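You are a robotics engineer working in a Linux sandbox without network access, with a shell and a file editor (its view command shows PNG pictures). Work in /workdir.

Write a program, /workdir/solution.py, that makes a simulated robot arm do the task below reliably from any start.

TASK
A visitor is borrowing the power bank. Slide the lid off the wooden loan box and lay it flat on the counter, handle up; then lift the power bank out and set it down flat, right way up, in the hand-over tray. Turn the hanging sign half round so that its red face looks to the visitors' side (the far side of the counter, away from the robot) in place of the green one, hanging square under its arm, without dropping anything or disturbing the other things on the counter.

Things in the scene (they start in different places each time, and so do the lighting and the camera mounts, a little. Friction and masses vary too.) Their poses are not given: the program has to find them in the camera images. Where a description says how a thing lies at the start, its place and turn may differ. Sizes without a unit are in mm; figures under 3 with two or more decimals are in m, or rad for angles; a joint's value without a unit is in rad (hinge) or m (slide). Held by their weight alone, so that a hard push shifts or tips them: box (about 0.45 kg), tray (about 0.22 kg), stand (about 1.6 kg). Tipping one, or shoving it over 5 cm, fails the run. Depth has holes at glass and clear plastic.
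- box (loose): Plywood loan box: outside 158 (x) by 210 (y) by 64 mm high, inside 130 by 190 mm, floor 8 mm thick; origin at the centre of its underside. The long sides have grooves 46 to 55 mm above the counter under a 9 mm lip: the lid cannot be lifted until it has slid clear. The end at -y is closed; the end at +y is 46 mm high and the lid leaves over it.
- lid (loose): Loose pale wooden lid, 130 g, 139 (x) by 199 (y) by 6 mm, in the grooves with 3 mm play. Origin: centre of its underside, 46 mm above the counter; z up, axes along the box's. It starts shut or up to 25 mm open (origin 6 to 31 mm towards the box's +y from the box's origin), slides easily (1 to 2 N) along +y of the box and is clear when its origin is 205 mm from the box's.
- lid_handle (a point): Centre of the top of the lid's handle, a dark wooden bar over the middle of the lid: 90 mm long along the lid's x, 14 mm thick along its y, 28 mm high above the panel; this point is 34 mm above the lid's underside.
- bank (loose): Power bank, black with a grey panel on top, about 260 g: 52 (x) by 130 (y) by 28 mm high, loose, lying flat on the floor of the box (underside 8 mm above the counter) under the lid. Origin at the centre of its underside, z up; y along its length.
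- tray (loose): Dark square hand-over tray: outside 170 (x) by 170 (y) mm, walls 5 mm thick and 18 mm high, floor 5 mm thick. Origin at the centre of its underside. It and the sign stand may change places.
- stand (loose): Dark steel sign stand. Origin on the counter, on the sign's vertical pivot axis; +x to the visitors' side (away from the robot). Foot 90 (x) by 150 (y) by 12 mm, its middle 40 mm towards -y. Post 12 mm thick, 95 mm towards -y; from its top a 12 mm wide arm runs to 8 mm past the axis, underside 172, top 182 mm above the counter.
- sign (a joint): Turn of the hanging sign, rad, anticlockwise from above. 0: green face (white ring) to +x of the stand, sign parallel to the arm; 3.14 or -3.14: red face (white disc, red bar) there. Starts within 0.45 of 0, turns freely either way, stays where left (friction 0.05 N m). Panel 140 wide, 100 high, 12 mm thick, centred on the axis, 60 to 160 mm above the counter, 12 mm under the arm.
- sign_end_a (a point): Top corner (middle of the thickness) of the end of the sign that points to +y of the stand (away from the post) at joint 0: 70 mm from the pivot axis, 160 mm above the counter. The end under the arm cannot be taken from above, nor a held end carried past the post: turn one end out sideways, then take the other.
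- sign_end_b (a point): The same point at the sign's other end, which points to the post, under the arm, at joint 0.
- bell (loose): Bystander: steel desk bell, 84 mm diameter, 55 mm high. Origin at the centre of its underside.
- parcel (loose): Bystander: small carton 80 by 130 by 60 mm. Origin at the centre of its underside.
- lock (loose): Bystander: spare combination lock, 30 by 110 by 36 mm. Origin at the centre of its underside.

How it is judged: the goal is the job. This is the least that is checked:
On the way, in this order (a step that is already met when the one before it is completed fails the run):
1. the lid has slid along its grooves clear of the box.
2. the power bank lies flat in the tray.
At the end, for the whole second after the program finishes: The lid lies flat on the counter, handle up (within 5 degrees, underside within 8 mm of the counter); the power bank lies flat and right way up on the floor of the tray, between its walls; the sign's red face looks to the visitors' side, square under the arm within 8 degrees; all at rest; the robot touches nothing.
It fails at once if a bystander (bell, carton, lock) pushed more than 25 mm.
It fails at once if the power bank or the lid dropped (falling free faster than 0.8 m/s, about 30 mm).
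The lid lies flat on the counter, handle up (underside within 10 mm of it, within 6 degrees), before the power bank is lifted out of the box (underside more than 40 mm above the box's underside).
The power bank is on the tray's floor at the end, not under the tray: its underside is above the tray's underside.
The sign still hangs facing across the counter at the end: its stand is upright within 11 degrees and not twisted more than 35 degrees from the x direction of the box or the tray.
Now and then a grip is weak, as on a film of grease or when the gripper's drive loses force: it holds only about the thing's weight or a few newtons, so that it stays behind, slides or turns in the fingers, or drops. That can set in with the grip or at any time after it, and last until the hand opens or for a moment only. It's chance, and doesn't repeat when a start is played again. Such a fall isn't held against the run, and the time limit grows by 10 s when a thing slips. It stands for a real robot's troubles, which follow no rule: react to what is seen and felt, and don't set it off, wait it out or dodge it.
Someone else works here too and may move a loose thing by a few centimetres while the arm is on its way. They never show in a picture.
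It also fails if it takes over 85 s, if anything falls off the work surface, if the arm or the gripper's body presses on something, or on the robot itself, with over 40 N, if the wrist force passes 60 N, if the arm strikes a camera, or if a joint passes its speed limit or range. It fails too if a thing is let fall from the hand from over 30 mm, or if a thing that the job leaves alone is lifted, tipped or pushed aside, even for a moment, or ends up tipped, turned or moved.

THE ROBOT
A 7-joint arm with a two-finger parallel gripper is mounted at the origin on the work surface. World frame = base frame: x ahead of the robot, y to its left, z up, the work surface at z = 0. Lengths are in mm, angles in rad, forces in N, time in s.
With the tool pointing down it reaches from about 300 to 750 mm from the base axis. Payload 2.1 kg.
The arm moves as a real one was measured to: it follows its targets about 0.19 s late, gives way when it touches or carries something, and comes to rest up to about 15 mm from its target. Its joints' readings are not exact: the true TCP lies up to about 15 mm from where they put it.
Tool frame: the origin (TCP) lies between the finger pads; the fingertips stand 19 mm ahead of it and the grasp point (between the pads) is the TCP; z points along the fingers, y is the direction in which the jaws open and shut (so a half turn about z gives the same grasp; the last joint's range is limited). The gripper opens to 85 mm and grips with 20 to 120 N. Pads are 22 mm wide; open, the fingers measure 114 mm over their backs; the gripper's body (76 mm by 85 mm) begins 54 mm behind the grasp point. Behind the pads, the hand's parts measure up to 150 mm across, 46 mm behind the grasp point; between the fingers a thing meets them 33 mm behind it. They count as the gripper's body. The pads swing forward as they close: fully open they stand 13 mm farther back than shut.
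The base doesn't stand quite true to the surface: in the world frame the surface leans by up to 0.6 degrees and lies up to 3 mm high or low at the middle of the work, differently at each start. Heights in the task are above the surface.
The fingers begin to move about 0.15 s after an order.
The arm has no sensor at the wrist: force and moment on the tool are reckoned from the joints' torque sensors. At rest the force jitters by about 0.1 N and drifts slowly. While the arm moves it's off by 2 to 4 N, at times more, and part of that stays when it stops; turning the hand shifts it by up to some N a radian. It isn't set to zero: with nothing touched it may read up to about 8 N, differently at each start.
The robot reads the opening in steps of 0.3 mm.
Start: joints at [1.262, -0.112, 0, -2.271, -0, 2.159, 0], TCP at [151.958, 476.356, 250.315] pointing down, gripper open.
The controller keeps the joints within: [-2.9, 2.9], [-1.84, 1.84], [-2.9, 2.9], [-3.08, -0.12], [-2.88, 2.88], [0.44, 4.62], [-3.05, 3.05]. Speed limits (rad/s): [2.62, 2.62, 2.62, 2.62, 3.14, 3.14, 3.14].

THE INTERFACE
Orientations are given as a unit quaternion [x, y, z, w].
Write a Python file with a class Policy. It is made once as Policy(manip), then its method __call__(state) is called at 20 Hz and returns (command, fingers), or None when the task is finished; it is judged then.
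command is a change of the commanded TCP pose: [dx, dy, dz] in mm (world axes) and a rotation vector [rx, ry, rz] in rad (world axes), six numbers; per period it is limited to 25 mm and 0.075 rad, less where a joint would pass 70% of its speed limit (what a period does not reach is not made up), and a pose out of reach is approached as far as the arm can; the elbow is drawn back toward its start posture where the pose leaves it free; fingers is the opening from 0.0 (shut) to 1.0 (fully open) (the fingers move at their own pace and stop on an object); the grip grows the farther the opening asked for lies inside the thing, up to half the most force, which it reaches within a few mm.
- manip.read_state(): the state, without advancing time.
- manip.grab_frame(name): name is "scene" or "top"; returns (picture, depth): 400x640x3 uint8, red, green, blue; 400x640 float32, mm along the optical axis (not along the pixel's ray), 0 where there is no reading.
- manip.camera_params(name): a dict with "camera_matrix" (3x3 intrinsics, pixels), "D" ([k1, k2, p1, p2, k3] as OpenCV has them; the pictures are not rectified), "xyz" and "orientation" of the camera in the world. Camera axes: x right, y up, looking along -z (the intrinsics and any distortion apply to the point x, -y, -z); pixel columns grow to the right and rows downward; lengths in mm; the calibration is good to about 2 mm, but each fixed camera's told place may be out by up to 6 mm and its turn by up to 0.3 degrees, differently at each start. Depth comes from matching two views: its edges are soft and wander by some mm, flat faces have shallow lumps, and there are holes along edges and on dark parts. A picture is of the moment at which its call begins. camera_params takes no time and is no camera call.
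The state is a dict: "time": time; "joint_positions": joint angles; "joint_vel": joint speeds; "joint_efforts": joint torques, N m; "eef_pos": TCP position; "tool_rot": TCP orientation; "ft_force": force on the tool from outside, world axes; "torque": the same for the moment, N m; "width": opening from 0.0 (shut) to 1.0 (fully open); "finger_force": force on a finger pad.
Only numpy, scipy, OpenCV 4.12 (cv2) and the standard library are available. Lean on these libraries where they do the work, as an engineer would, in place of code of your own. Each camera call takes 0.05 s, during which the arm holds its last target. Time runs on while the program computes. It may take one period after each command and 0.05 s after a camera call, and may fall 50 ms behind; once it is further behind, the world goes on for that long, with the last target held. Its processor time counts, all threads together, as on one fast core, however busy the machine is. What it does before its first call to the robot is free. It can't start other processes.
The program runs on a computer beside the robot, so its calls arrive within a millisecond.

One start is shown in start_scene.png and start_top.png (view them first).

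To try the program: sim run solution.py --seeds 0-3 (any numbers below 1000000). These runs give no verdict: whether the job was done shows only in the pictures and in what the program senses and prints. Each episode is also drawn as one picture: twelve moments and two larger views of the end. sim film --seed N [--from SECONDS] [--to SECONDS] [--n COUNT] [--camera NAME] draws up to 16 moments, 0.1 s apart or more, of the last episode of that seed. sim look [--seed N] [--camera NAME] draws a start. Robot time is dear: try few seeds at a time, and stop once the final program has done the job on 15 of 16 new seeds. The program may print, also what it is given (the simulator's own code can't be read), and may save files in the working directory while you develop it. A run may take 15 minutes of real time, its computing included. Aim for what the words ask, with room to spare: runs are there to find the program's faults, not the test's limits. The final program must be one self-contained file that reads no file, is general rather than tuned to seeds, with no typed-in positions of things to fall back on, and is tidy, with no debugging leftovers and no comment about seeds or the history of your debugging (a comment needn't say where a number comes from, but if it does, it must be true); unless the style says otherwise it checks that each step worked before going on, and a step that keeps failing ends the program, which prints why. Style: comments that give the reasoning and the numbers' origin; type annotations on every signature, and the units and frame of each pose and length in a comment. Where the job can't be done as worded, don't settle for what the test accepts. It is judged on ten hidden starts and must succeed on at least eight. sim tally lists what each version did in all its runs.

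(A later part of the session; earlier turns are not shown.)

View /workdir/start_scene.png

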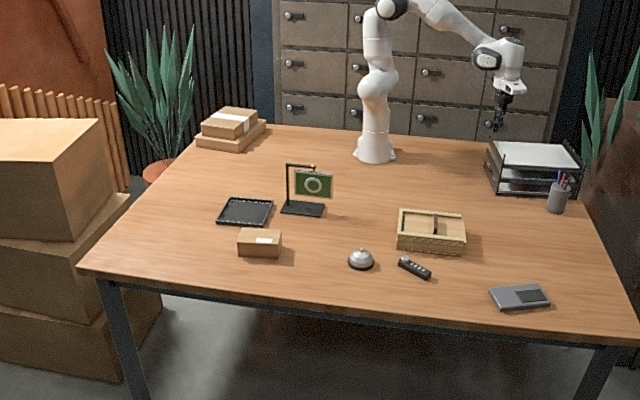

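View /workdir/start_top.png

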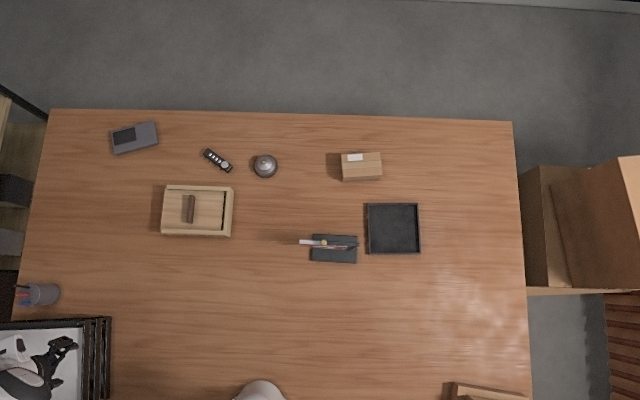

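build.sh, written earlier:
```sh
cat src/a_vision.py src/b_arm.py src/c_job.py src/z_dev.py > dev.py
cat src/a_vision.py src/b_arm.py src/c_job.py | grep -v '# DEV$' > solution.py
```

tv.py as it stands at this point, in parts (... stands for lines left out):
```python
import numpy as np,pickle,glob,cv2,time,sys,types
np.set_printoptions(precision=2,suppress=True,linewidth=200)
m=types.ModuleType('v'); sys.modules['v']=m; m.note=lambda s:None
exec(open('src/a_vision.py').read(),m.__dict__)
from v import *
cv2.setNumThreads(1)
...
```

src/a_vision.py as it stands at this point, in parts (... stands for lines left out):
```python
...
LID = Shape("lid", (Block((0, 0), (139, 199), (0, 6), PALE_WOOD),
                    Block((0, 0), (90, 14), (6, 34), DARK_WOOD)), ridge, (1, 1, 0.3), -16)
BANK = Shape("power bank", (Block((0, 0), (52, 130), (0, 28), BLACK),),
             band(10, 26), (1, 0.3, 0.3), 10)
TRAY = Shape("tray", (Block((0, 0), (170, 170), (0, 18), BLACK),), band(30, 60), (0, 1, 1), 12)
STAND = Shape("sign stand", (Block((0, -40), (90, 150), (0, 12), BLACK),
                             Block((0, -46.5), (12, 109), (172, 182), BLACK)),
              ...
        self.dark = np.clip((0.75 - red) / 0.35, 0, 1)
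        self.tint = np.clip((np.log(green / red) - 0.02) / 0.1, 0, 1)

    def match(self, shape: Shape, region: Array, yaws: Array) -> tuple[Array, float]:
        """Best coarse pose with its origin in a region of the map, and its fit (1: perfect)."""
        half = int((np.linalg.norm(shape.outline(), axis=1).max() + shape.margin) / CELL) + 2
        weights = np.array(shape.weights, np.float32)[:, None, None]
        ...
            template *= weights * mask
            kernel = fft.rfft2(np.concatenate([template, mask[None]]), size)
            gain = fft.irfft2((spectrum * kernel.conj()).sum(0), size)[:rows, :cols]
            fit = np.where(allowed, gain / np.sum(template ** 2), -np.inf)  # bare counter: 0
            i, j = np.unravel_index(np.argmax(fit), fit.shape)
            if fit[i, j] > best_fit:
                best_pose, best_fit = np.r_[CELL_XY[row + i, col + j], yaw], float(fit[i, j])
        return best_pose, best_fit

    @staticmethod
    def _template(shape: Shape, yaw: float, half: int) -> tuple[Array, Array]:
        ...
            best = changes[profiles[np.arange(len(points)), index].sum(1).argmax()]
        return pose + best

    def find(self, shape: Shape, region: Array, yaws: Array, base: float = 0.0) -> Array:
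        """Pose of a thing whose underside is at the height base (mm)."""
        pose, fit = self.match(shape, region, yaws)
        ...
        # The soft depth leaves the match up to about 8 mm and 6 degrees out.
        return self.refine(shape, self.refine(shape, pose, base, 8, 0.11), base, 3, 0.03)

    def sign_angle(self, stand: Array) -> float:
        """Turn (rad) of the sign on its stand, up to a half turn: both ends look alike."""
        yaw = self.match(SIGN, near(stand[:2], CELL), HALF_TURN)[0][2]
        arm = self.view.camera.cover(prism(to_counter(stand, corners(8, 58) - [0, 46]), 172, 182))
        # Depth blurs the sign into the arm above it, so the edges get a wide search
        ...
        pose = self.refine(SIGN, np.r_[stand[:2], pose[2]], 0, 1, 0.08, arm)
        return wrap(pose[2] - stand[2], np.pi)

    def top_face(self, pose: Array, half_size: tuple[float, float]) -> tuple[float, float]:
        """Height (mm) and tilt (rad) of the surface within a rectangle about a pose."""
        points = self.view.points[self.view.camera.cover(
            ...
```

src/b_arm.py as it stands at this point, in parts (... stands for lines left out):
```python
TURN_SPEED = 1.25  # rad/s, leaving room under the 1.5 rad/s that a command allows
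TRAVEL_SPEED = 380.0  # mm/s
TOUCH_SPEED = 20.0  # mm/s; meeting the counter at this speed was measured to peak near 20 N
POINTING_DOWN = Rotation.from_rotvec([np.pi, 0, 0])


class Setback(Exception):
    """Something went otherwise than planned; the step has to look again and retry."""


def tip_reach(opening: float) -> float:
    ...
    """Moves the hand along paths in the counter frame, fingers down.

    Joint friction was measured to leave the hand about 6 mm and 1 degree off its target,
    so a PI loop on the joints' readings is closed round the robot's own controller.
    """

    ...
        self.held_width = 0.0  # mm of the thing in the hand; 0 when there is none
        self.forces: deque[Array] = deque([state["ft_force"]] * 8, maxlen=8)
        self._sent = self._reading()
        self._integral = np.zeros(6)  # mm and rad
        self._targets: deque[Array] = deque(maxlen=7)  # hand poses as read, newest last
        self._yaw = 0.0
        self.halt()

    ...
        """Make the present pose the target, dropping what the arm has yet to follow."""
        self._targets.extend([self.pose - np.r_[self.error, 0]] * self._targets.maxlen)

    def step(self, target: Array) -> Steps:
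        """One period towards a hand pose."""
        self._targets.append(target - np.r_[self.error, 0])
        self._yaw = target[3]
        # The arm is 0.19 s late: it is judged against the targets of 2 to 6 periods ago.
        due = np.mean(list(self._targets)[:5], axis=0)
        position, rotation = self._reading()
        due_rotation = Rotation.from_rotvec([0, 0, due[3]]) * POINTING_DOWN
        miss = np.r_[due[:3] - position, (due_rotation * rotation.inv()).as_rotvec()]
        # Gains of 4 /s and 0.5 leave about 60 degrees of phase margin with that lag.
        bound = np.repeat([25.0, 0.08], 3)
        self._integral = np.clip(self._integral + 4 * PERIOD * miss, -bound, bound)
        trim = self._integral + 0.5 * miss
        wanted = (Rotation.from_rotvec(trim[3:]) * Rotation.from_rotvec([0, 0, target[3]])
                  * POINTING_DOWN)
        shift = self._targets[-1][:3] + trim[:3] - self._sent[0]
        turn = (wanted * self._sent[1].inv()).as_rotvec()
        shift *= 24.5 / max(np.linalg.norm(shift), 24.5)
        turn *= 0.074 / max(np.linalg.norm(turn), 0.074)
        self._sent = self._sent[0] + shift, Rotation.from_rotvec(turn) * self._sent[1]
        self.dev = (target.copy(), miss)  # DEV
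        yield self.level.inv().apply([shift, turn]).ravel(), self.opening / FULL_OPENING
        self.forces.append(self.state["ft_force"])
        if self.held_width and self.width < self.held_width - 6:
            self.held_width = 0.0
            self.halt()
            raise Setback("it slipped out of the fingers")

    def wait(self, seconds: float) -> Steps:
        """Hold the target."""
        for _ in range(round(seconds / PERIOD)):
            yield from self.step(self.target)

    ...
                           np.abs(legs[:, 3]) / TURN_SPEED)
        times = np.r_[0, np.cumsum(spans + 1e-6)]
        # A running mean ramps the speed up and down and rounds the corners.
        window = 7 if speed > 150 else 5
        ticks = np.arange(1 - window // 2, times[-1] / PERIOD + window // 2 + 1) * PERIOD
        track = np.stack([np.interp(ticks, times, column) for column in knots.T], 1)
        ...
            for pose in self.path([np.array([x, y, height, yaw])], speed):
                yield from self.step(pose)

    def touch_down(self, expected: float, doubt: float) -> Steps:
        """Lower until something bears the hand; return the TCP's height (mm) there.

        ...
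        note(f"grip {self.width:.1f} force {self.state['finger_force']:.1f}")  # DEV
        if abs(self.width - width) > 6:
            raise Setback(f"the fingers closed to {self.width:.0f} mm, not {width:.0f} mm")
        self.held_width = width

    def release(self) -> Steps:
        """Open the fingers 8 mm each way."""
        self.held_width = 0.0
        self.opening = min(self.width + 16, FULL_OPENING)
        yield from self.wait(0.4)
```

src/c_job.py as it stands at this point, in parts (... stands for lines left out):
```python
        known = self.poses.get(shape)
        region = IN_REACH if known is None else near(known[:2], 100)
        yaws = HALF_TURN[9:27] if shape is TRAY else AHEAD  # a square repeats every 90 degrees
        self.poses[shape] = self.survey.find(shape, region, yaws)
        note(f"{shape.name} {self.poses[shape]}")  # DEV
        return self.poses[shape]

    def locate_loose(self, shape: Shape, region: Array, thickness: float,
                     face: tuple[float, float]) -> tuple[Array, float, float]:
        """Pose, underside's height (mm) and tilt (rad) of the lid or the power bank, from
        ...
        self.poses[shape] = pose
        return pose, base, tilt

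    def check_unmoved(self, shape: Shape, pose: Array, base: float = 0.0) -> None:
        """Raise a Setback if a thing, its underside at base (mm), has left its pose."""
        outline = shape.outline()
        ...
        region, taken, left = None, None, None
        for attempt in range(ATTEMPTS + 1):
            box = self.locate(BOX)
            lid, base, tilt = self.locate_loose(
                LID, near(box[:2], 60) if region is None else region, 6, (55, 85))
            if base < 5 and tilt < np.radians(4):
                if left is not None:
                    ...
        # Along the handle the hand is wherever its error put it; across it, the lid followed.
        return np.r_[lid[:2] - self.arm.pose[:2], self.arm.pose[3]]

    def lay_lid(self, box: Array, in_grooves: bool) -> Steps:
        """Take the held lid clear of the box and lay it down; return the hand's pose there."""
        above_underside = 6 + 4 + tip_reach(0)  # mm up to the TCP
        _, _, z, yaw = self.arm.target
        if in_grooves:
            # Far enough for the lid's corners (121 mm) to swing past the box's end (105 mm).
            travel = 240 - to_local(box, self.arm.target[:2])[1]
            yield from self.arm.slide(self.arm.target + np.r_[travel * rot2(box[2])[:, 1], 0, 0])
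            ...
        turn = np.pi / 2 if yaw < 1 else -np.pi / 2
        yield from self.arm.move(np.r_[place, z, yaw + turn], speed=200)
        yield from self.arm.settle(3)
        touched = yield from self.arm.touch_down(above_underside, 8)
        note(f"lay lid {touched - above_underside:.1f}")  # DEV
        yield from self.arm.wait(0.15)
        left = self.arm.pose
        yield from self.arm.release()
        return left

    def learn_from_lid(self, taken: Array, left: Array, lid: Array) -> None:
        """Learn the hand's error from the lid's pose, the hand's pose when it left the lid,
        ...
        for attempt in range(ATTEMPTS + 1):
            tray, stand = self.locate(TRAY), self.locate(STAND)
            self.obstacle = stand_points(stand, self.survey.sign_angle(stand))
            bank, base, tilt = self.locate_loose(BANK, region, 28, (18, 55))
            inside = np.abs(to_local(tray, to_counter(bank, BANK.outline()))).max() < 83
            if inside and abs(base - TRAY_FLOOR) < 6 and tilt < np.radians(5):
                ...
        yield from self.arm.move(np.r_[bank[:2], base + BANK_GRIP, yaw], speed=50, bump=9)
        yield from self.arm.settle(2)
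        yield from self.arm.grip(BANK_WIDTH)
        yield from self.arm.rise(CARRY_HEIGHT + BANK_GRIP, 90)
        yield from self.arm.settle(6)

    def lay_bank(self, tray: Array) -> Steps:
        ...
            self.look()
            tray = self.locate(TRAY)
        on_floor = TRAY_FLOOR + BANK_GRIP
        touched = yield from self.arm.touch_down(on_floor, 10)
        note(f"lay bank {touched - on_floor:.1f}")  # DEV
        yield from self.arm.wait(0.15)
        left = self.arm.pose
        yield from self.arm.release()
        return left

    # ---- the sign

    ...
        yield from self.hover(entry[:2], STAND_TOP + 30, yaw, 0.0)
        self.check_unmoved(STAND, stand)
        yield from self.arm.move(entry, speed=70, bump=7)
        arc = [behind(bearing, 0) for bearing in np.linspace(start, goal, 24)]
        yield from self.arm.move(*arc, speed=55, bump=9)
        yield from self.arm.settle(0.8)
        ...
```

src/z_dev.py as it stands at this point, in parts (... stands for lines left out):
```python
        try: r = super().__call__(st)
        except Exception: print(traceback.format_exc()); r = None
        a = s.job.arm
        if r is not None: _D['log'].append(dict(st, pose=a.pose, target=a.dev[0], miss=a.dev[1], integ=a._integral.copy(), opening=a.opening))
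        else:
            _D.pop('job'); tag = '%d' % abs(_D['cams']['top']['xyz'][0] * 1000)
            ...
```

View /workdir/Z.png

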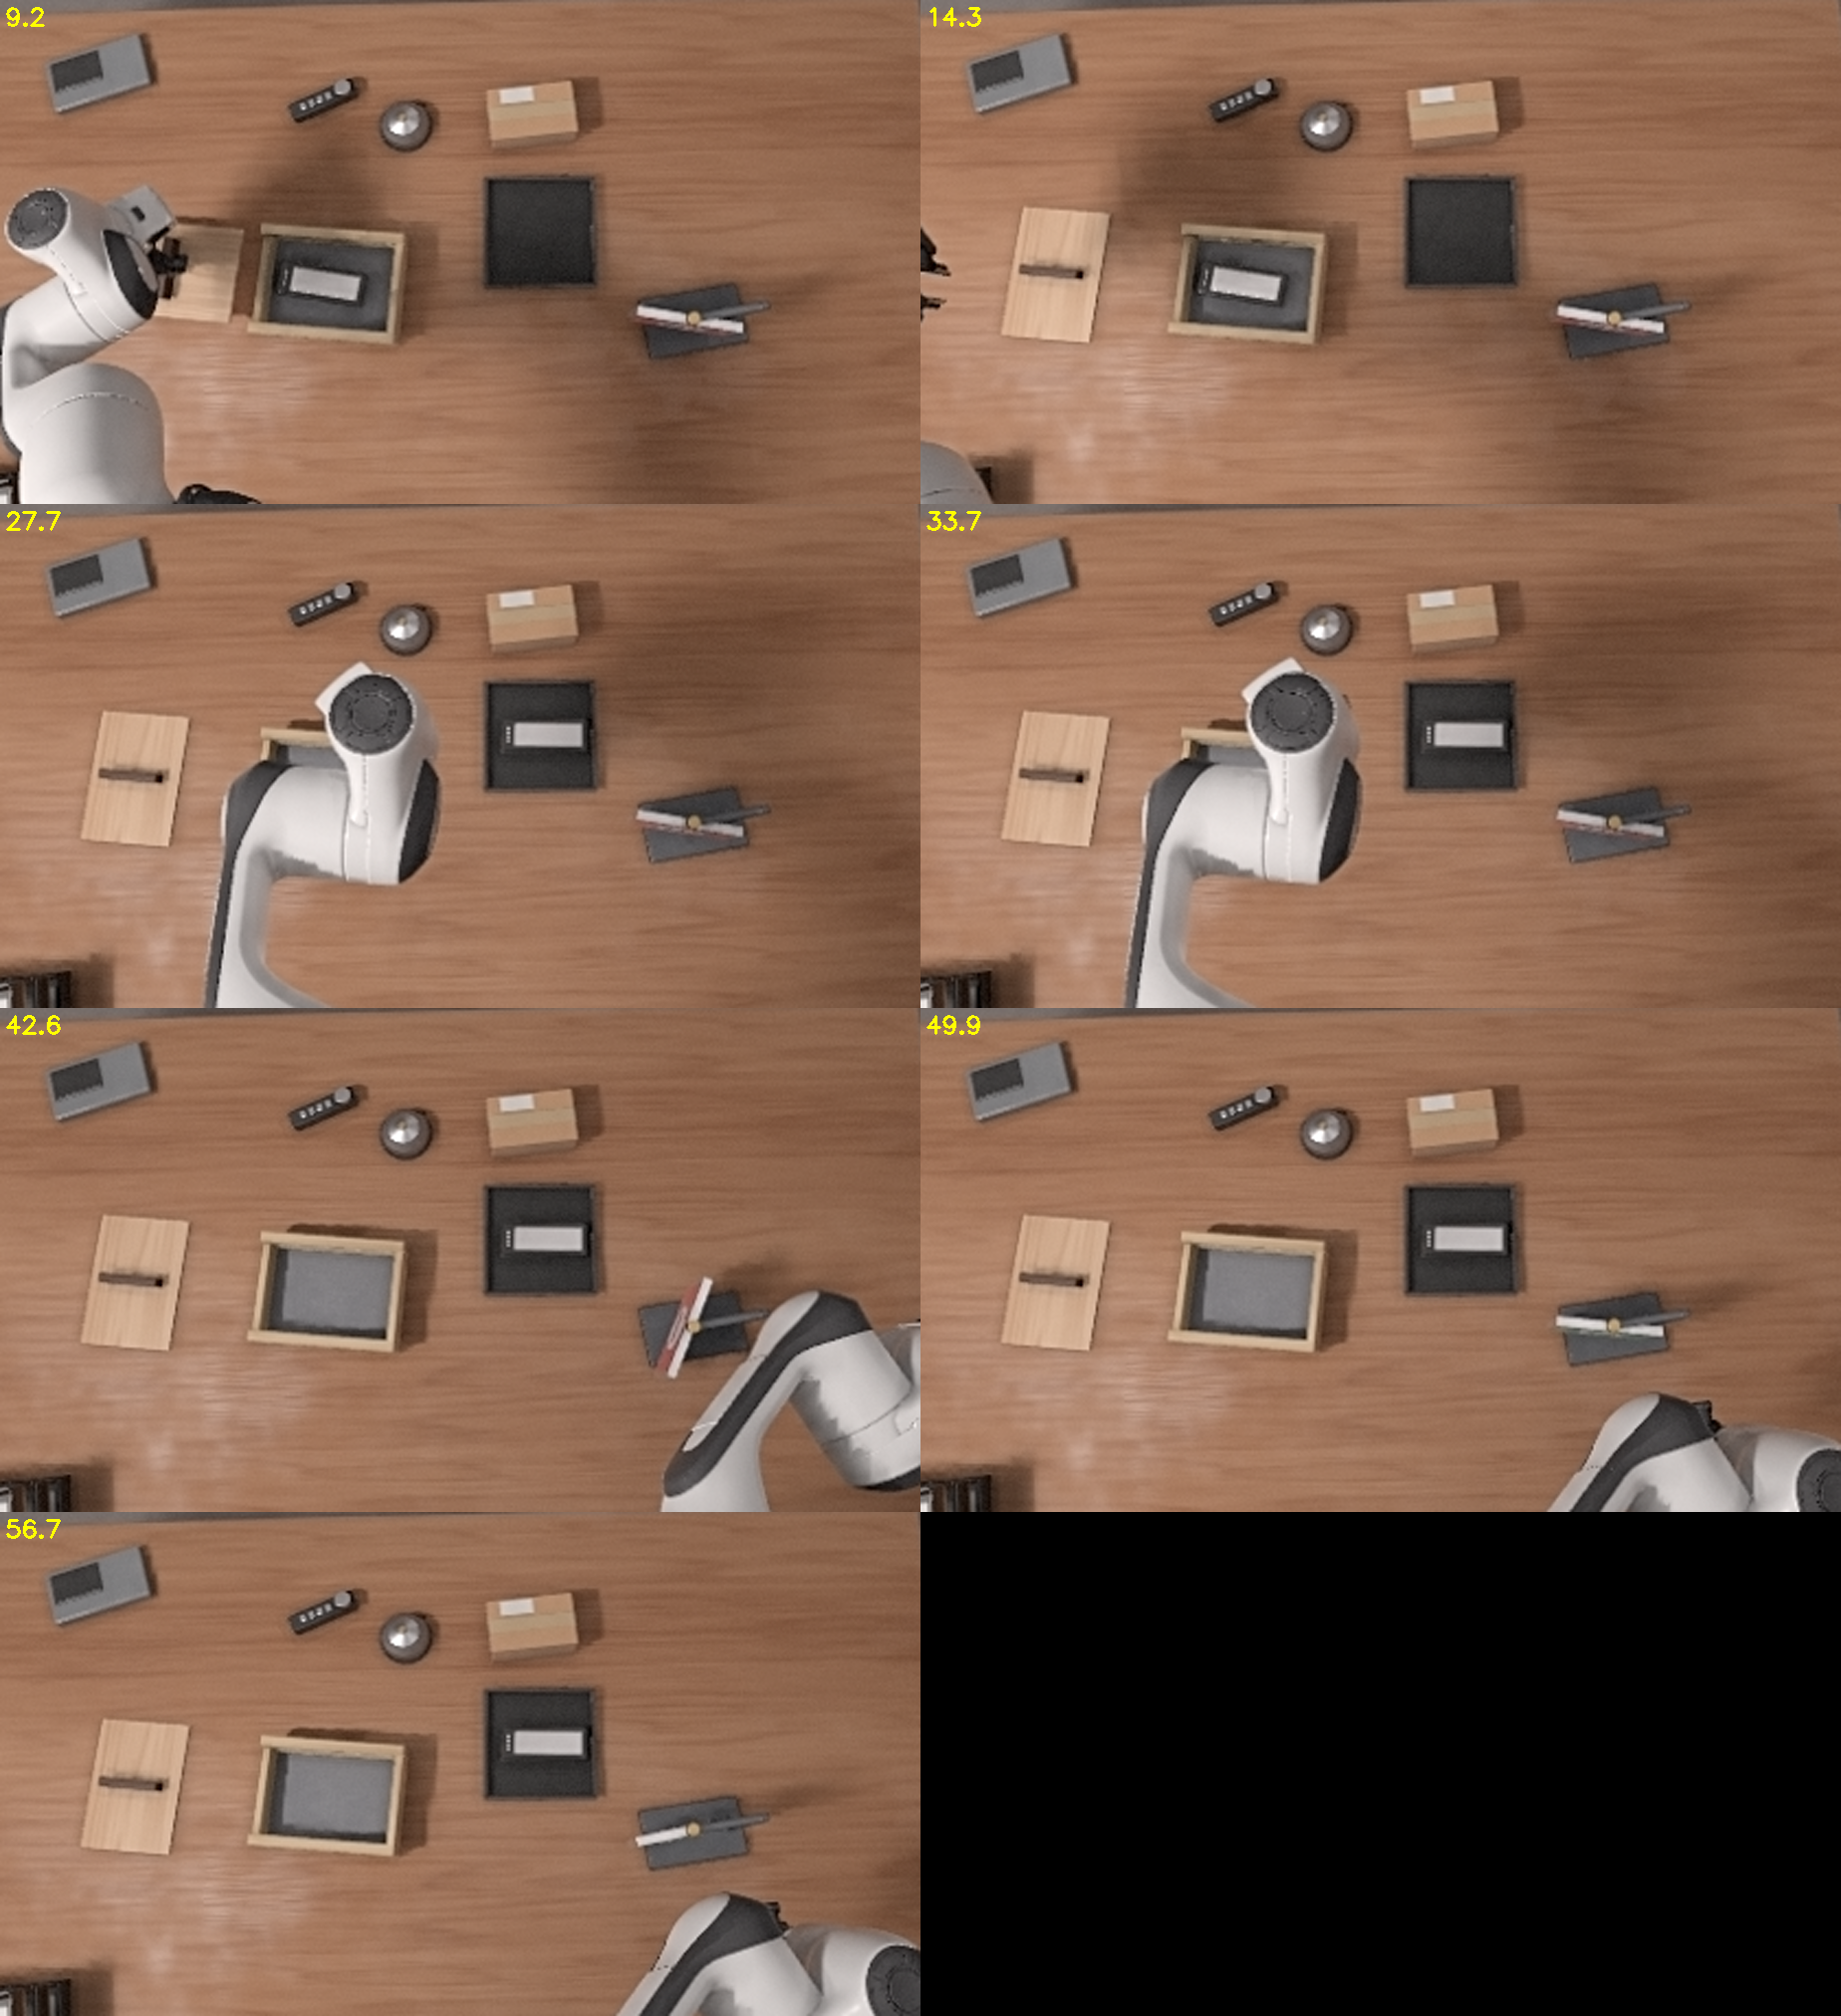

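```bash
cd /workdir; cat > ident.py <<'E'
import pickle,glob,numpy as np
from scipy.optimize import least_squares
from scipy import signal
np.set_printoptions(precision=3,suppress=True,linewidth=200)
D=pickle.load(open('data/run_378643.pkl','rb')); L=D['log']
t=np.array([l['time'] for l in L]); P=np.array([l['eef_pos'] for l in L])
pose=np.array([l['pose'][:3] for l in L]); tg=np.array([l['target'][:3] for l in L])
C=P+(tg-pose)+np.array([l['integ'][:3]+.5*l['miss'][:3] for l in L])
log,_=pickle.load(open(sorted(glob.glob('data/exp1*'))[-1],'rb'))
sets=[(t,C,P),(np.array([l['time'] for l in log]),np.array([l['cmd'][:3] for l in log]),np.array([l['eef_pos'] for l in log]))]
for t,C,P in sets:
  T=np.arange(t[0],t[-1],.05); k=np.searchsorted(t,T+1e-3)-1
  c=C[k]; p=np.stack([np.interp(T,t,P[:,i]) for i in range(3)],1)
  for ax in range(3):
    N=16; dc=np.diff(c[:,ax]); dp=np.diff(p[:,ax])
    A=np.stack([dc[N-j:len(dc)-j] for j in range(N)],1); y=dp[N:]
    Dm=np.diff(np.eye(N),2,axis=0)*8
    h=np.linalg.lstsq(np.vstack([A,Dm]),np.r_[y,np.zeros(N-2)],rcond=None)[0]
    print(ax,h,h.sum().round(3),'lag',((h*np.arange(N)).sum()/h.sum()).round(2))
E
python3 ident.py
cat > bk.py <<'E'
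from tv import *
D=pickle.load(open('data/run_378643.pkl','rb'))
class M2:
    def __init__(s,D): s.D=D; s.f=[f for t,n,f,_ in D['frames'] if n=='top'][:1]; s.i=0
    def at(s,t,n='top'): s.f=[f for tt,nn,f,_ in s.D['frames'] if nn==n and abs(tt-t)<.06]
    def camera_params(s,n): return s.D['cams'][n]
    def grab_frame(s,n): s.i+=1; return s.f[s.i%len(s.f)]
if __name__=='__main__':
  m=M2(D); cam=Camera(m,'top'); o=[]
  for t,c,z in((14.3,(510,134),36),(27.7,(580,-215),33),(56.7,(580,-215),33)):
    m.at(t); s=Survey(cam.look(2)); p,f=s.match(BANK,near(np.array(c),60),HALF_TURN); print(p,f)
    g=np.stack(np.meshgrid(np.arange(-100,100,.25),np.arange(-50,50,.25)),-1)[...,::-1]
    px=cam.project(np.c_[to_counter(p,g.reshape(-1,2)),np.full(g[...,0].size,z)]).reshape(g.shape).astype('f4')
    im=cv2.remap(s.view.picture,px,None,cv2.INTER_CUBIC); im=(255*(im.clip(0,255)/255)**.6).astype('u1')
    h=cv2.remap(np.nan_to_num(s.view.points[...,2]).copy(),px,None,cv2.INTER_LINEAR); h=cv2.applyColorMap((h*5).clip(0,255).astype('u1'),cv2.COLORMAP_TURBO)
    for x in(im,h):
        for u in range(0,800,40): cv2.line(x,(u,0),(u,10+10*(u==400)),(0,255,0))
        for u in range(0,400,40): cv2.line(x,(0,u),(10+10*(u==200),u),(0,255,0))
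    o.append(np.hstack([im[...,::-1],h]))
  cv2.imwrite('Z.png',np.vstack(o))
E
python3 bk.py
```

View /workdir/Z.png

```text
0 [-0.234  0.053  0.155  0.172  0.196  0.211  0.18   0.135  0.086  0.04   0.004 -0.014 -0.019 -0.024 -0.016  0.022] 0.947 lag 5.54
1 [-0.092  0.018  0.097  0.173  0.223  0.224  0.186  0.136  0.085  0.039  0.007 -0.012 -0.017 -0.02  -0.026 -0.026] 0.996 lag 4.59
2 [-0.099  0.024  0.085  0.145  0.194  0.204  0.18   0.137  0.096  0.062  0.033  0.005 -0.011 -0.012 -0.011 -0.029] 1.003 lag 5.28
0 [-0.059 -0.003  0.05   0.099  0.142  0.174  0.186  0.173  0.139  0.095  0.053  0.023  0.002 -0.015 -0.036 -0.062] 0.96 lag 5.52
1 [-0.052  0.018  0.083  0.14   0.184  0.206  0.199  0.167  0.12   0.072  0.027 -0.009 -0.035 -0.046 -0.043 -0.032] 0.998 lag 4.41
2 [ 0.025  0.013  0.018  0.052  0.107  0.163  0.195  0.192  0.156  0.105  0.057  0.022 -0.002 -0.022 -0.043 -0.068] 0.969 lag 5.19
[508.   128.    -0.17] 0.8227834701538086
[ 580. -208.    0.] 0.8738123178482056
[ 580. -208.    0.] 0.8746559023857117
```

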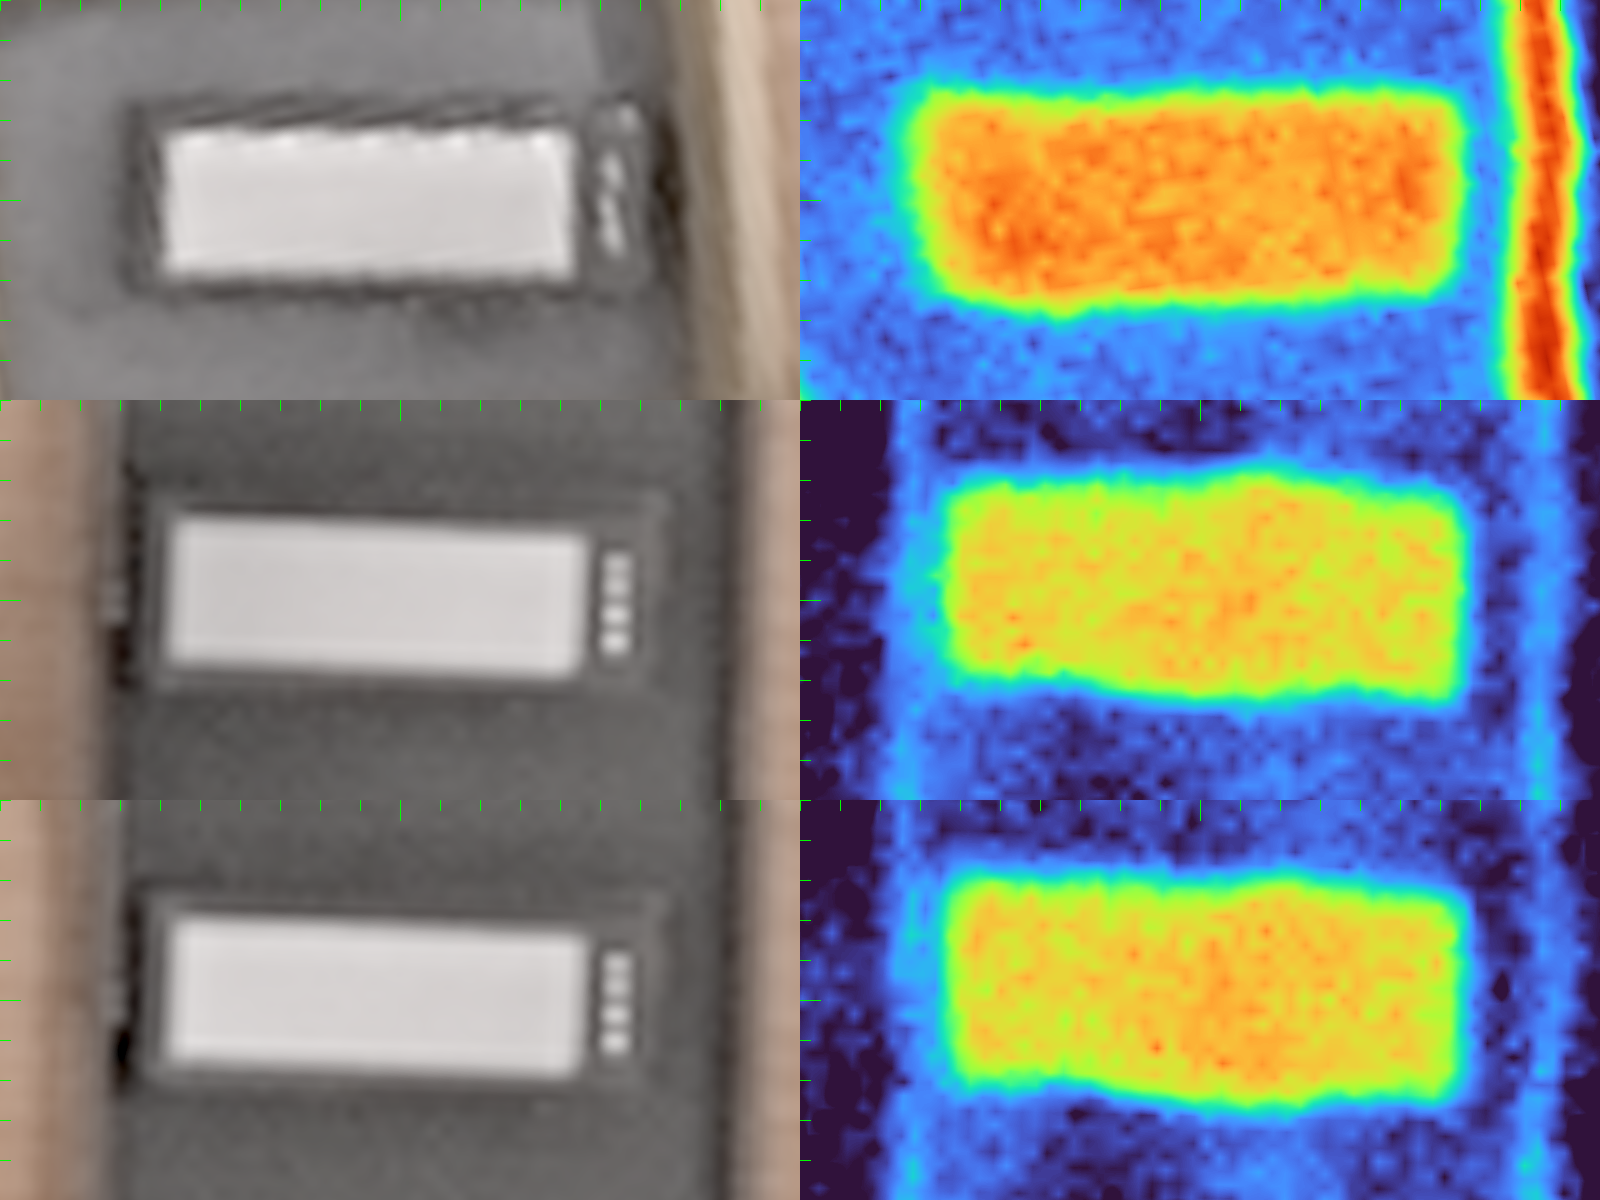

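```bash
cd /workdir; cat > ed.py <<'E'
def sub(f,*pairs):
    s=open(f).read()
    for a,b in zip(pairs[::2],pairs[1::2]):
        assert s.count(a)==1,(s.count(a),a)
        s=s.replace(a,b)
    open(f,'w').write(s)
def span(f,a,b,new):
    s=open(f).read(); assert s.count(a)==1,a
    i=s.index(a); j=s.index(b,i); open(f,'w').write(s[:i]+new+s[j:])
A,B,C='src/a_vision.py','src/b_arm.py','src/c_job.py'
E
python3 - <<'E'
from ed import *
sub(A,'''             band(10, 26), (1, 0.3, 0.3), 10)
''','''             band(10, 26), (1, 0, 0.3), 10)
# The black body has hardly any edges on the dark floors of box and tray, but its grey panel
# has. Measured in the pictures: 36 by 104 mm, its centre 6 mm from the body's, and a row of
# lights 60 mm from its centre at the end that it leaves free.
PANEL = Shape("panel", (Block((0, 0), (36, 104), (28, 28), WHITE),), ridge, (0, 0, 0), 0)
''','''    def top_face(''','''    def brightness(self, pose: Array, xy: Any, z: float) -> float:
        """Mean grey level at points (mm, a thing's own frame) at a height (mm)."""
        points = np.c_[to_counter(pose, xy), np.full(len(xy), z)]
        pixels = self.view.camera.project(points).astype(np.float32)
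        return float(cv2.remap(self.view.picture, pixels[None], None, cv2.INTER_LINEAR).mean())

    def top_face(''')
span(B,"    def step(self","    def wait(",'''    def step(self, target: Array) -> Steps:
        """One period towards a hand pose."""
        self._targets.append(target - np.r_[self.error, 0])
        self._yaw = target[3]
        due = RESPONSE @ self._targets  # where an arm without friction would be by now
        position, rotation = self._reading()
        due_rotation = Rotation.from_rotvec([0, 0, due[3]]) * POINTING_DOWN
        miss = np.r_[due[:3] - position, (due_rotation * rotation.inv()).as_rotvec()]
        # The part of the trim that has not shown yet is not asked for a second time. At
        # speed the miss is mostly the lag model's error, so the trim is then held back.
        shortfall = miss + RESPONSE @ self._trims
        speed = np.linalg.norm(self._targets[-1][:3] - due[:3]) / 0.24
        trim = self._trims[-1] + 0.45 / (1 + (speed / 110) ** 2) * (shortfall - self._trims[-1])
        trim = np.clip(trim, -MAX_TRIM, MAX_TRIM)
        self._trims.append(trim)
        wanted = (Rotation.from_rotvec(trim[3:]) * Rotation.from_rotvec([0, 0, target[3]])
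                  * POINTING_DOWN)
        shift = self._targets[-1][:3] + trim[:3] - self._sent[0]
        turn = (wanted * self._sent[1].inv()).as_rotvec()
        shift *= 24.5 / max(np.linalg.norm(shift), 24.5)
        turn *= 0.074 / max(np.linalg.norm(turn), 0.074)
        self._sent = self._sent[0] + shift, Rotation.from_rotvec(turn) * self._sent[1]
        self.dev = (target.copy(), miss)  # DEV
        yield self.level.inv().apply([shift, turn]).ravel(), self.opening / FULL_OPENING
        self.forces.append(self.state["ft_force"])
        if self.held_width and self.width < self.held_width - 6:
            self.held_width = 0.0
            self.halt()
            raise Setback("it slipped out of the fingers")

''')
sub(B,'''POINTING_DOWN = Rotation.from_rotvec([np.pi, 0, 0])
''','''POINTING_DOWN = Rotation.from_rotvec([np.pi, 0, 0])
# How much each of the last targets (oldest first) shows in the arm's pose; smoothed from a
# fit to logged moves.
RESPONSE = np.array([0.03, 0.08, 0.14, 0.19, 0.21, 0.18, 0.12, 0.05, 0.0])
MAX_TRIM = np.repeat([25.0, 0.08], 3)  # mm and rad; the arm rests up to 15 mm off
''','''    so a PI loop on the joints' readings is closed round the robot's own controller.''',
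'''    so the targets are trimmed by the shortfall that the joints' readings show.''',
'''        self._integral = np.zeros(6)  # mm and rad
        self._targets: deque[Array] = deque(maxlen=7)  # hand poses as read, newest last
''','''        self._trims = deque(np.zeros((len(RESPONSE), 6)), len(RESPONSE))  # mm and rad
        self._targets: deque[Array] = deque(maxlen=len(RESPONSE))  # hand poses as read
''',"window = 7 if speed > 150 else 5","window = 9 if speed > 150 else 5",
'''    def hull(''','''    @property
    def grip_is_weak(self) -> bool:
        """Whether a pad presses with far less than the 60 N of a sound grip."""
        return self.state["finger_force"] < 15

    def hull(''')
span(B,"    def touch_down(","    def grip(",'''    def touch_down(self, expected: float, doubt: float, force: float = 5.0) -> Steps:
        """Lower until something bears the hand with a force (N); return the TCP's height.

        Contact is expected at a TCP height (mm), give or take a doubt (mm).
        """
        x, y, z, yaw = self.target
        free = np.median(self.forces, axis=0)[2]  # it wanders by under 3 N in a descent
        approach = self.path([np.array([x, y, min(z, expected + doubt), yaw])], 70)
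        creep = np.arange(approach[-1, 2], expected - doubt - 15, -TOUCH_SPEED * PERIOD)
        for height in np.r_[approach[:-2, 2], creep[1:]]:
            yield from self.step(np.array([x, y, height, yaw]))
            if self.forces[-1][2] - free > force:
                self.halt()
                return self.pose[2]
        raise Setback("nothing was felt under the hand")

    def set_down(self, expected: float) -> Steps:
        """Lay the held thing down and let go; return the hand's pose there.

        expected is the TCP's height (mm) when the thing lies flat.
        """
        touched = yield from self.touch_down(expected, 12)
        note(f"set down {touched - expected:.1f}")  # DEV
        if touched > expected + 10:
            # It has slid or turned in the fingers. Eased, they let the surface right it.
            self.opening = self.width - 0.5
            yield from self.wait(0.3)
            touched = yield from self.touch_down(expected, touched - expected, 12)
            note(f"set down again {touched - expected:.1f}")  # DEV
        yield from self.wait(0.1)
        pose = self.pose
        yield from self.release()
        return pose

    def slide(self, end: Array) -> Steps:
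        """Draw a thing along its guides to a hand pose, giving way up and down to them."""
        free = np.median(self.forces, axis=0)[2]
        give = 0.0  # mm
        for pose in self.path([end], 85):
            yield from self.step(pose + [0, 0, give, 0])
            # The force's noise in motion is about 2 N; lifting an end of the box takes 3.5 N.
            push = self.forces[-1][2] - free
            give += 0.1 * (push - np.clip(push, -2, 3))
            if np.linalg.norm(self.forces[-1] - self.forces[0]) > 20:
                self.halt()
                raise Setback("the lid jammed")

    def creep(self, goal: Array, direction: Array) -> Steps:
        """Advance along a level unit direction until the hand is read at a hand pose, then
        back off; return the farthest pose. Slowly, because a push cannot be taken back."""
        advance = np.r_[direction, 0, 0]
        for _ in range(60):
            # The hand runs on for about 1 mm after the order to stop.
            if (goal - self.pose) @ advance < 1:
                break
            yield from self.step(self.target + 12 * PERIOD * advance)
        farthest = self.pose
        for _ in range(5):
            yield from self.step(goal - 10 * advance)
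            farthest = max(farthest, self.pose, key=advance.dot)
        return farthest

''')
sub(B,'''        self.held_width = width

''','''        self.held_width = width

    def firm_grip(self) -> Steps:
        """If the grip has lost its force, open and shut again; the thing must be supported."""
        if self.grip_is_weak:
            print(f"{self.state['time']:.1f} s: the grip is weak; gripping again")
            width = self.held_width
            yield from self.release()
            yield from self.grip(width)

''')
span(C,"    def locate_loose(","    def check_unmoved(",'''    def locate_lid(self, region: Array) -> tuple[Array, float, float]:
        """Pose, underside's height (mm) and tilt (rad) of the lid."""
        pose = self.survey.match(LID, region, HALF_TURN)
        top, tilt = self.survey.top_face(pose, (55, 85))
        pose = self.survey.fit(LID, pose, top - 6)
        note(f"lid {pose} base {top - 6:.1f} tilt {np.degrees(tilt):.1f}")  # DEV
        return pose, top - 6, tilt

    def locate_bank(self, region: Array) -> tuple[Array, float, float]:
        """Pose, underside's height (mm) and tilt (rad) of the power bank."""
        pose = self.survey.match(BANK, region, HALF_TURN)
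        top, tilt = self.survey.top_face(pose, (18, 55))
        panel = self.survey.fit(PANEL, pose, top - 28)

        def contrast(inner: Any, outer: Any) -> float:
            return self.survey.brightness(panel, inner, top) / self.survey.brightness(panel, outer, top)

        face = contrast(corners(8, 30), corners(22, 30))
        lights = [contrast([(x, y) for x in (-9, -3, 3, 9)], [(-20, y), (20, y)]) for y in (60, -60)]
        pose = np.r_[to_counter(panel, [0, 6 if lights[0] > lights[1] else -6]), panel[2]]
        note(f"bank {pose} base {top - 28:.1f} tilt {np.degrees(tilt):.1f} face {face:.1f} lights {np.array(lights)}")  # DEV
        if face < 1.3:
            raise StepFailed("the power bank does not lie right way up")
        return pose, top - 28, tilt

''')
sub(C,"self.poses[shape] = self.survey.find(shape, region, yaws)","self.poses[shape] = self.survey.fit(shape, self.survey.match(shape, region, yaws))",
'''self.locate_loose(
                LID, near(box[:2], 60) if region is None else region, 6, (55, 85))''',"self.locate_lid(near(box[:2], 60) if region is None else region)",
"self.locate_loose(BANK, region, 28, (18, 55))","self.locate_bank(region)")
span(A,"    def find(self","    def sign_angle",'''    def fit(self, shape: Shape, pose: Array, base: float = 0.0) -> Array:
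        """Fine pose from a coarse one, for a thing whose underside is at base (mm)."""
        # The soft depth leaves a match up to about 10 mm and 7 degrees out.
        return self.refine(shape, self.refine(shape, pose, base, 10, 0.12), base, 3, 0.03)

''')
sub(A,"yaws: Array) -> tuple[Array, float]:\n        \"\"\"Best coarse pose with its origin in a region of the map, and its fit (1: perfect).","yaws: Array) -> Array:\n        \"\"\"Best coarse pose of a thing with its origin in a region of the map.",
"        return best_pose, best_fit\n",'''        note(f"match {shape.name} {best_pose} {best_fit:.2f}")  # DEV
        if best_fit < 0.3:  # things in plain view were measured at 0.55 and more
            raise StepFailed(f"cannot see the {shape.name}")
        return best_pose
''',"# bare counter: 0","# 1 if perfect","HALF_TURN)[0][2]","HALF_TURN)[2]")
span(C,'''            # Far enough for the lid's''',"        else:\n            z = CARRY",'''            yield from self.slide_lid(box)
''')
sub(C,'''    def lay_lid(''','''    def slide_lid(self, box: Array) -> Steps:
        """Draw the held lid out of its grooves."""
        def draw_to(distance: float) -> Steps:
            travel = distance - to_local(box, self.arm.target[:2])[1]
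            if travel > 5:
                yield from self.arm.slide(self.arm.target + np.r_[travel * rot2(box[2])[:, 1], 0, 0])

        # The grooves carry the lid up to here, so this is the last place to renew the grip.
        yield from draw_to(150)
        if self.arm.grip_is_weak:
            yield from self.arm.wait(0.3)  # for the lagging hand to stop
            yield from self.arm.firm_grip()
        for _ in range(2):
            # Far enough for the lid's corners (121 mm) to swing past the box's end (105 mm).
            yield from draw_to(242)
            survey = Survey(self.top.look())
            box = survey.fit(BOX, survey.match(BOX, near(box[:2], 60), box[2] + AHEAD[6:11]))
            note(f"box after slide {box - self.poses[BOX]}")  # DEV
            if to_local(box, self.arm.target[:2])[1] > 234:
                return
        raise Setback("the box follows the lid")

    def lay_lid(''',
'''        touched = yield from self.arm.touch_down(above_underside, 8)
        note(f"lay lid {touched - above_underside:.1f}")  # DEV
        yield from self.arm.wait(0.15)
        left = self.arm.pose
        yield from self.arm.release()
        return left
''','''        return (yield from self.arm.set_down(above_underside))
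''','''        touched = yield from self.arm.touch_down(on_floor, 10)
        note(f"lay bank {touched - on_floor:.1f}")  # DEV
        yield from self.arm.wait(0.15)
        left = self.arm.pose
        yield from self.arm.release()
        return left
''','''        left = yield from self.arm.set_down(on_floor)
        if abs(left[2] - on_floor) < 7:  # more than that is a slip, not the arm's error
            self.arm.error[2] += on_floor - left[2]
        return left
''','''        yield from self.arm.rise(CARRY_HEIGHT + BANK_GRIP, 90)
''','''        yield from self.arm.firm_grip()
        yield from self.arm.rise(CARRY_HEIGHT + BANK_GRIP, 90)
''')
span(C,"        arc = [behind","\n\nBANK_GRIP",'''        # The arc stops 7 mm short, which is as far as the arm was seen to overshoot.
        short = goal - sense * min(7 / PUSH_RADIUS, abs(goal - start) + 0.1)
        arc = [behind(bearing, 0) for bearing in np.linspace(start, short, 24)]
        yield from self.arm.move(*arc[-1 if abs(goal - start) < 0.15 else 0:], speed=55, bump=9)
        direction = sense * rot2(stand[2] + goal)[:, 1]
        yield from self.arm.move(behind(goal, 6), speed=30)
        hand = yield from self.arm.creep(behind(goal, 0), direction)
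        return hand, direction
''')
sub('src/z_dev.py',"a._integral.copy()","a._trims[-1].copy()")
E
sh build.sh; sim run dev.py --seeds 1-3
```

```text
seed 1: ran (47.72 s, 1.02 s of it while the program computed)
  peaks (forces smoothed over 0.04 s; joint_speed as a share of its limit): {'wrist_N': 13.7, 'joint_speed': 0.39}
  printed:
    0.1 tray [ 419.8  -514.53   -0.04]
    0.1 sign stand [ 546.3  -200.9     0.17]
    0.1 box [416.43 180.67   0.23]
    0.1 lid [403.03 193.77   0.24] base 46.0 tilt 0.2
    3.4 unmoved [0.91 0.95] px 1573
    5.0 touch lid 5.5
    6.2 grip 12.7 force 58.6
    9.3 box after slide [-4.97  0.   -0.01]
    9.3 lid place [396. 480.] from [360.26 416.06  74.73   0.23]
    12.6 set down 2.4
    14.8 box [411.67 180.87   0.23]
    14.8 lid [384.77 497.6   -1.35] base 0.2 tilt 0.5
    14.8 learn [-11.97   7.69] error [ 0.    0.   -5.46]
    14.8 tray [ 420.37 -523.33   -0.05]
    14.8 sign stand [ 546.43 -200.63    0.16]
    14.8 bank [415.38 164.64   0.23] base 8.4 tilt 2.1 face 2.4 lights [1.61 0.88]
    14.8 bank in box [ -0.04 -16.65] 0.00 play 9.5
    17.9 unmoved [0.93 0.94] px 809
    20.1 grip 50.5 force 66.9
    21.2 bank place [ 420.37 -523.33   -0.05]
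    25.1 unmoved [0.89 0.93] px 1493
    26.9 set down 4.3
    29.1 tray [ 419.13 -514.2    -0.05]
    29.1 sign stand [ 546.53 -201.03    0.17]
    29.1 bank [ 428.97 -513.67   -0.04] base 4.5 tilt 2.8 face 3.5 lights [2.23 1.11]
    29.1 learn [ 7.68 -0.35] error [-11.97   7.69  -9.99]
    29.1 sign stand [ 546.53 -201.03    0.17]
    29.1 sign -10.6
    32.2 unmoved [0.97 0.96] px 3523
    38.5 sign stand [ 546.9  -200.53    0.17]
    38.5 sign -118.1
    38.5 learn [1.41 4.21] error [-4.28  7.34 -9.99]
    40.9 unmoved [0.99 0.98] px 3560
    46.1 sign stand [ 546.4  -201.17    0.17]
    46.1 sign -179.2
    46.1 learn [-2.33 -0.44] error [-2.87 11.55 -9.99]
    46.1 s: done
    tag 371363
seed 2: stopped at 82.59 s: the program stopped with an error, or used up its computing time (82.59 s, 0.74 s of it while the program computed)
  peaks (forces smoothed over 0.04 s; joint_speed as a share of its limit): {'wrist_N': 9.67, 'joint_speed': 0.55}; upsets: ['tray was moved 19 mm at 21.7 s']
  printed:
    Traceback (most recent call last):
      File "/workdir/dev.py", line 1201, in __call__
        pickle.dump(_D, open('/workdir/data/run_%s.pkl' % tag, 'wb')); print('tag', tag)
        ~~~~~~~~~~~^^^^^^^^^^^^^^^^^^^^^^^^^^^^^^^^^^^^^^^^^^^^^^^^^^
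    OSError: [Errno 27] File too large
    0.1 tray [ 548.57 -227.03   -0.07]
    0.1 sign stand [ 545.77 -371.87   -0.02]
    0.1 box [610.53 123.9   -0.07]
    0.1 lid [603.57 147.9   -0.07] base 45.9 tilt 0.5
    2.8 unmoved [0.94 0.95] px 1878
    4.3 touch lid 7.3
    5.5 grip 12.7 force 60.0
    8.5 box after slide [-2.33  0.3   0.  ]
    8.5 lid place [552. 428.] from [627.08 365.33  74.33  -0.07]
    11.7 set down 2.6
    13.9 box [608.33 124.1   -0.07]
    13.9 lid [551.57 432.33   1.48] base 0.3 tilt 0.9
    13.9 learn [-1.37  2.63] error [ 0.    0.   -7.27]
    13.9 tray [ 548.03 -227.1    -0.06]
    13.9 sign stand [ 546.43 -372.33   -0.02]
    13.9 bank [605.5  128.7   -0.11] base 8.3 tilt 1.5 face 3.5 lights [1.59 0.58]
    13.9 bank in box [-3.15  4.39] -0.04 play 7.9
    17.4 unmoved [0.78 0.96] px 934
    19.7 grip 50.5 force 67.2
    20.7 bank place [ 549.32 -207.14    1.51]
    23.1 unmoved [ 0.33 -0.23] px 1601
    23.1 s: the tray has been moved; looking again
    24.4 tray [ 565.1  -235.67   -0.06]
    24.4 bank place [ 566.26 -215.7     1.51]
    26.8 unmoved [0.86 0.95] px 1602
    28.7 set down -1.0
    31.1 tray [ 564.93 -235.47   -0.06]
    31.1 sign stand [ 546.03 -372.13   -0.02]
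    31.1 bank [ 570.28 -210.61    1.49] base 5.7 tilt 0.9 face 2.9 lights [0.87 2.28]
    31.1 learn [0.43 5.  ] error [-1.37  2.63 -6.78]
    31.1 sign stand [ 546.03 -372.13   -0.02]
    31.1 sign 0.6
    34.7 unmoved [0.98 0.96] px 3500
    41.4 sign stand [ 546.23 -372.1    -0.02]
    41.4 sign -119.8
    41.4 learn [0.57 0.95] error [-0.94  7.63 -6.78]
    43.4 unmoved [0.98 0.96] px 3583
    48.7 sign stand [ 546.1  -372.     -0.02]
    48.7 sign -192.8
    48.7 learn [ 9.16 -2.31] error [-0.36  8.58 -6.78]
    50.9 unmoved [0.98 0.97] px 3011
    55.6 sign stand [ 546.33 -372.6    -0.02]
    55.6 sign -169.6
    55.6 learn [-8.2 -1.3] error [ 8.79  6.27 -6.78]
    57.8 unmoved [0.97 0.96] px 3505
    62.2 sign stand [ 545.77 -372.6    -0.02]
    62.2 sign -190.4
    62.2 learn [ 7.6  -1.53] error [ 0.6   4.97 -6.78]
    64.5 unmoved [0.98 0.97] px 3020
    69.0 sign stand [ 546.43 -372.47   -0.02]
    69.0 sign -170.3
    69.0 learn [-7.26 -1.08] error [ 8.2   3.44 -6.78]
    71.2 unmoved [0.97 0.96] px 3502
    75.6 sign stand [ 545.8  -372.3    -0.02]
    75.6 sign -189.5
    75.6 learn [ 6.96 -1.3 ] error [ 0.94  2.36 -6.78]
    77.9 unmoved [0.98 0.97] px 3044
    82.4 sign stand [ 546.33 -372.3    -0.02]
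    82.4 sign -171.0
    82.4 learn [-6.86 -0.94] error [ 7.89  1.06 -6.78]
    82.4 s: giving up: the sign does not come square with its red face out
seed 3: ran (52.88 s, 1.23 s of it while the program computed)
  peaks (forces smoothed over 0.04 s; joint_speed as a share of its limit): {'wrist_N': 11.35, 'joint_speed': 0.38}; upsets: ['tray was moved 25 mm at 25.2 s']
  printed:
    0.2 tray [ 476.23 -424.8    -0.03]
    0.2 sign stand [ 606.83 -179.2     0.42]
    0.2 box [575.43 125.53   0.1 ]
    0.2 lid [565.8 140.    0.1] base 45.7 tilt 0.4
    3.9 unmoved [0.96 0.82] px 1765
    5.5 touch lid 4.0
    6.8 grip 12.7 force 59.5
    8.9 s: the grip is weak; gripping again
    9.8 grip 12.7 force 59.3
    11.1 box after slide [-5.43  1.37 -0.01]
    11.1 lid place [556. 416.] from [550.37 366.23  75.     0.1 ]
    14.3 set down 4.0
    16.5 box [570.2  127.23   0.09]
    16.5 lid [548.77 419.    -1.48] base -0.0 tilt 0.5
    16.5 learn [-8.01 -3.12] error [ 0.    0.   -4.02]
    16.5 tray [ 476.23 -424.8    -0.03]
    16.5 sign stand [ 607.1  -179.5     0.42]
    16.5 bank [575.31 113.97   0.1 ] base 7.7 tilt 2.0 face 3.0 lights [1.57 0.7 ]
    16.5 bank in box [  3.91 -13.67] 0.01 play 7.5
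    19.7 unmoved [0.82 0.95] px 907
    22.6 grip 50.5 force 66.7
    23.7 bank place [ 476.23 -424.8    -0.03]
    27.3 unmoved [0.22 0.06] px 1509
    27.3 s: the tray has been moved; looking again
    28.5 tray [ 462.8  -415.37   -0.03]
    28.5 bank place [ 462.8  -415.37   -0.03]
    30.0 unmoved [0.94 0.96] px 1553
    31.9 set down 0.3
    34.2 tray [ 462.3  -414.8    -0.04]
    34.2 sign stand [ 607.03 -179.43    0.41]
    34.2 bank [ 468.86 -408.91   -0.04] base 4.2 tilt 2.5 face 3.4 lights [2.14 0.56]
    34.2 learn [ 5.79 -0.25] error [-8.01 -3.12 -4.32]
    34.2 sign stand [ 607.03 -179.43    0.41]
    34.2 sign 23.7
    37.1 unmoved [0.99 0.99] px 3775
    44.0 sign stand [ 606.6  -179.93    0.41]
    44.0 sign -116.7
    44.0 learn [0.17 3.08] error [-2.22 -3.38 -4.32]
    46.0 unmoved [0.95 0.96] px 3842
    51.4 sign stand [ 607.87 -179.      0.4 ]
    51.4 sign -183.1
    51.4 learn [3.33 1.19] error [-2.05 -0.29 -4.32]
    51.4 s: done
    tag 372845
seed 1 drawn, picture: /workdir/pics/film_13_1.png
seed 2 drawn, picture: /workdir/pics/film_13_2.png
seed 3 drawn, picture: /workdir/pics/film_13_3.png
3 run
```

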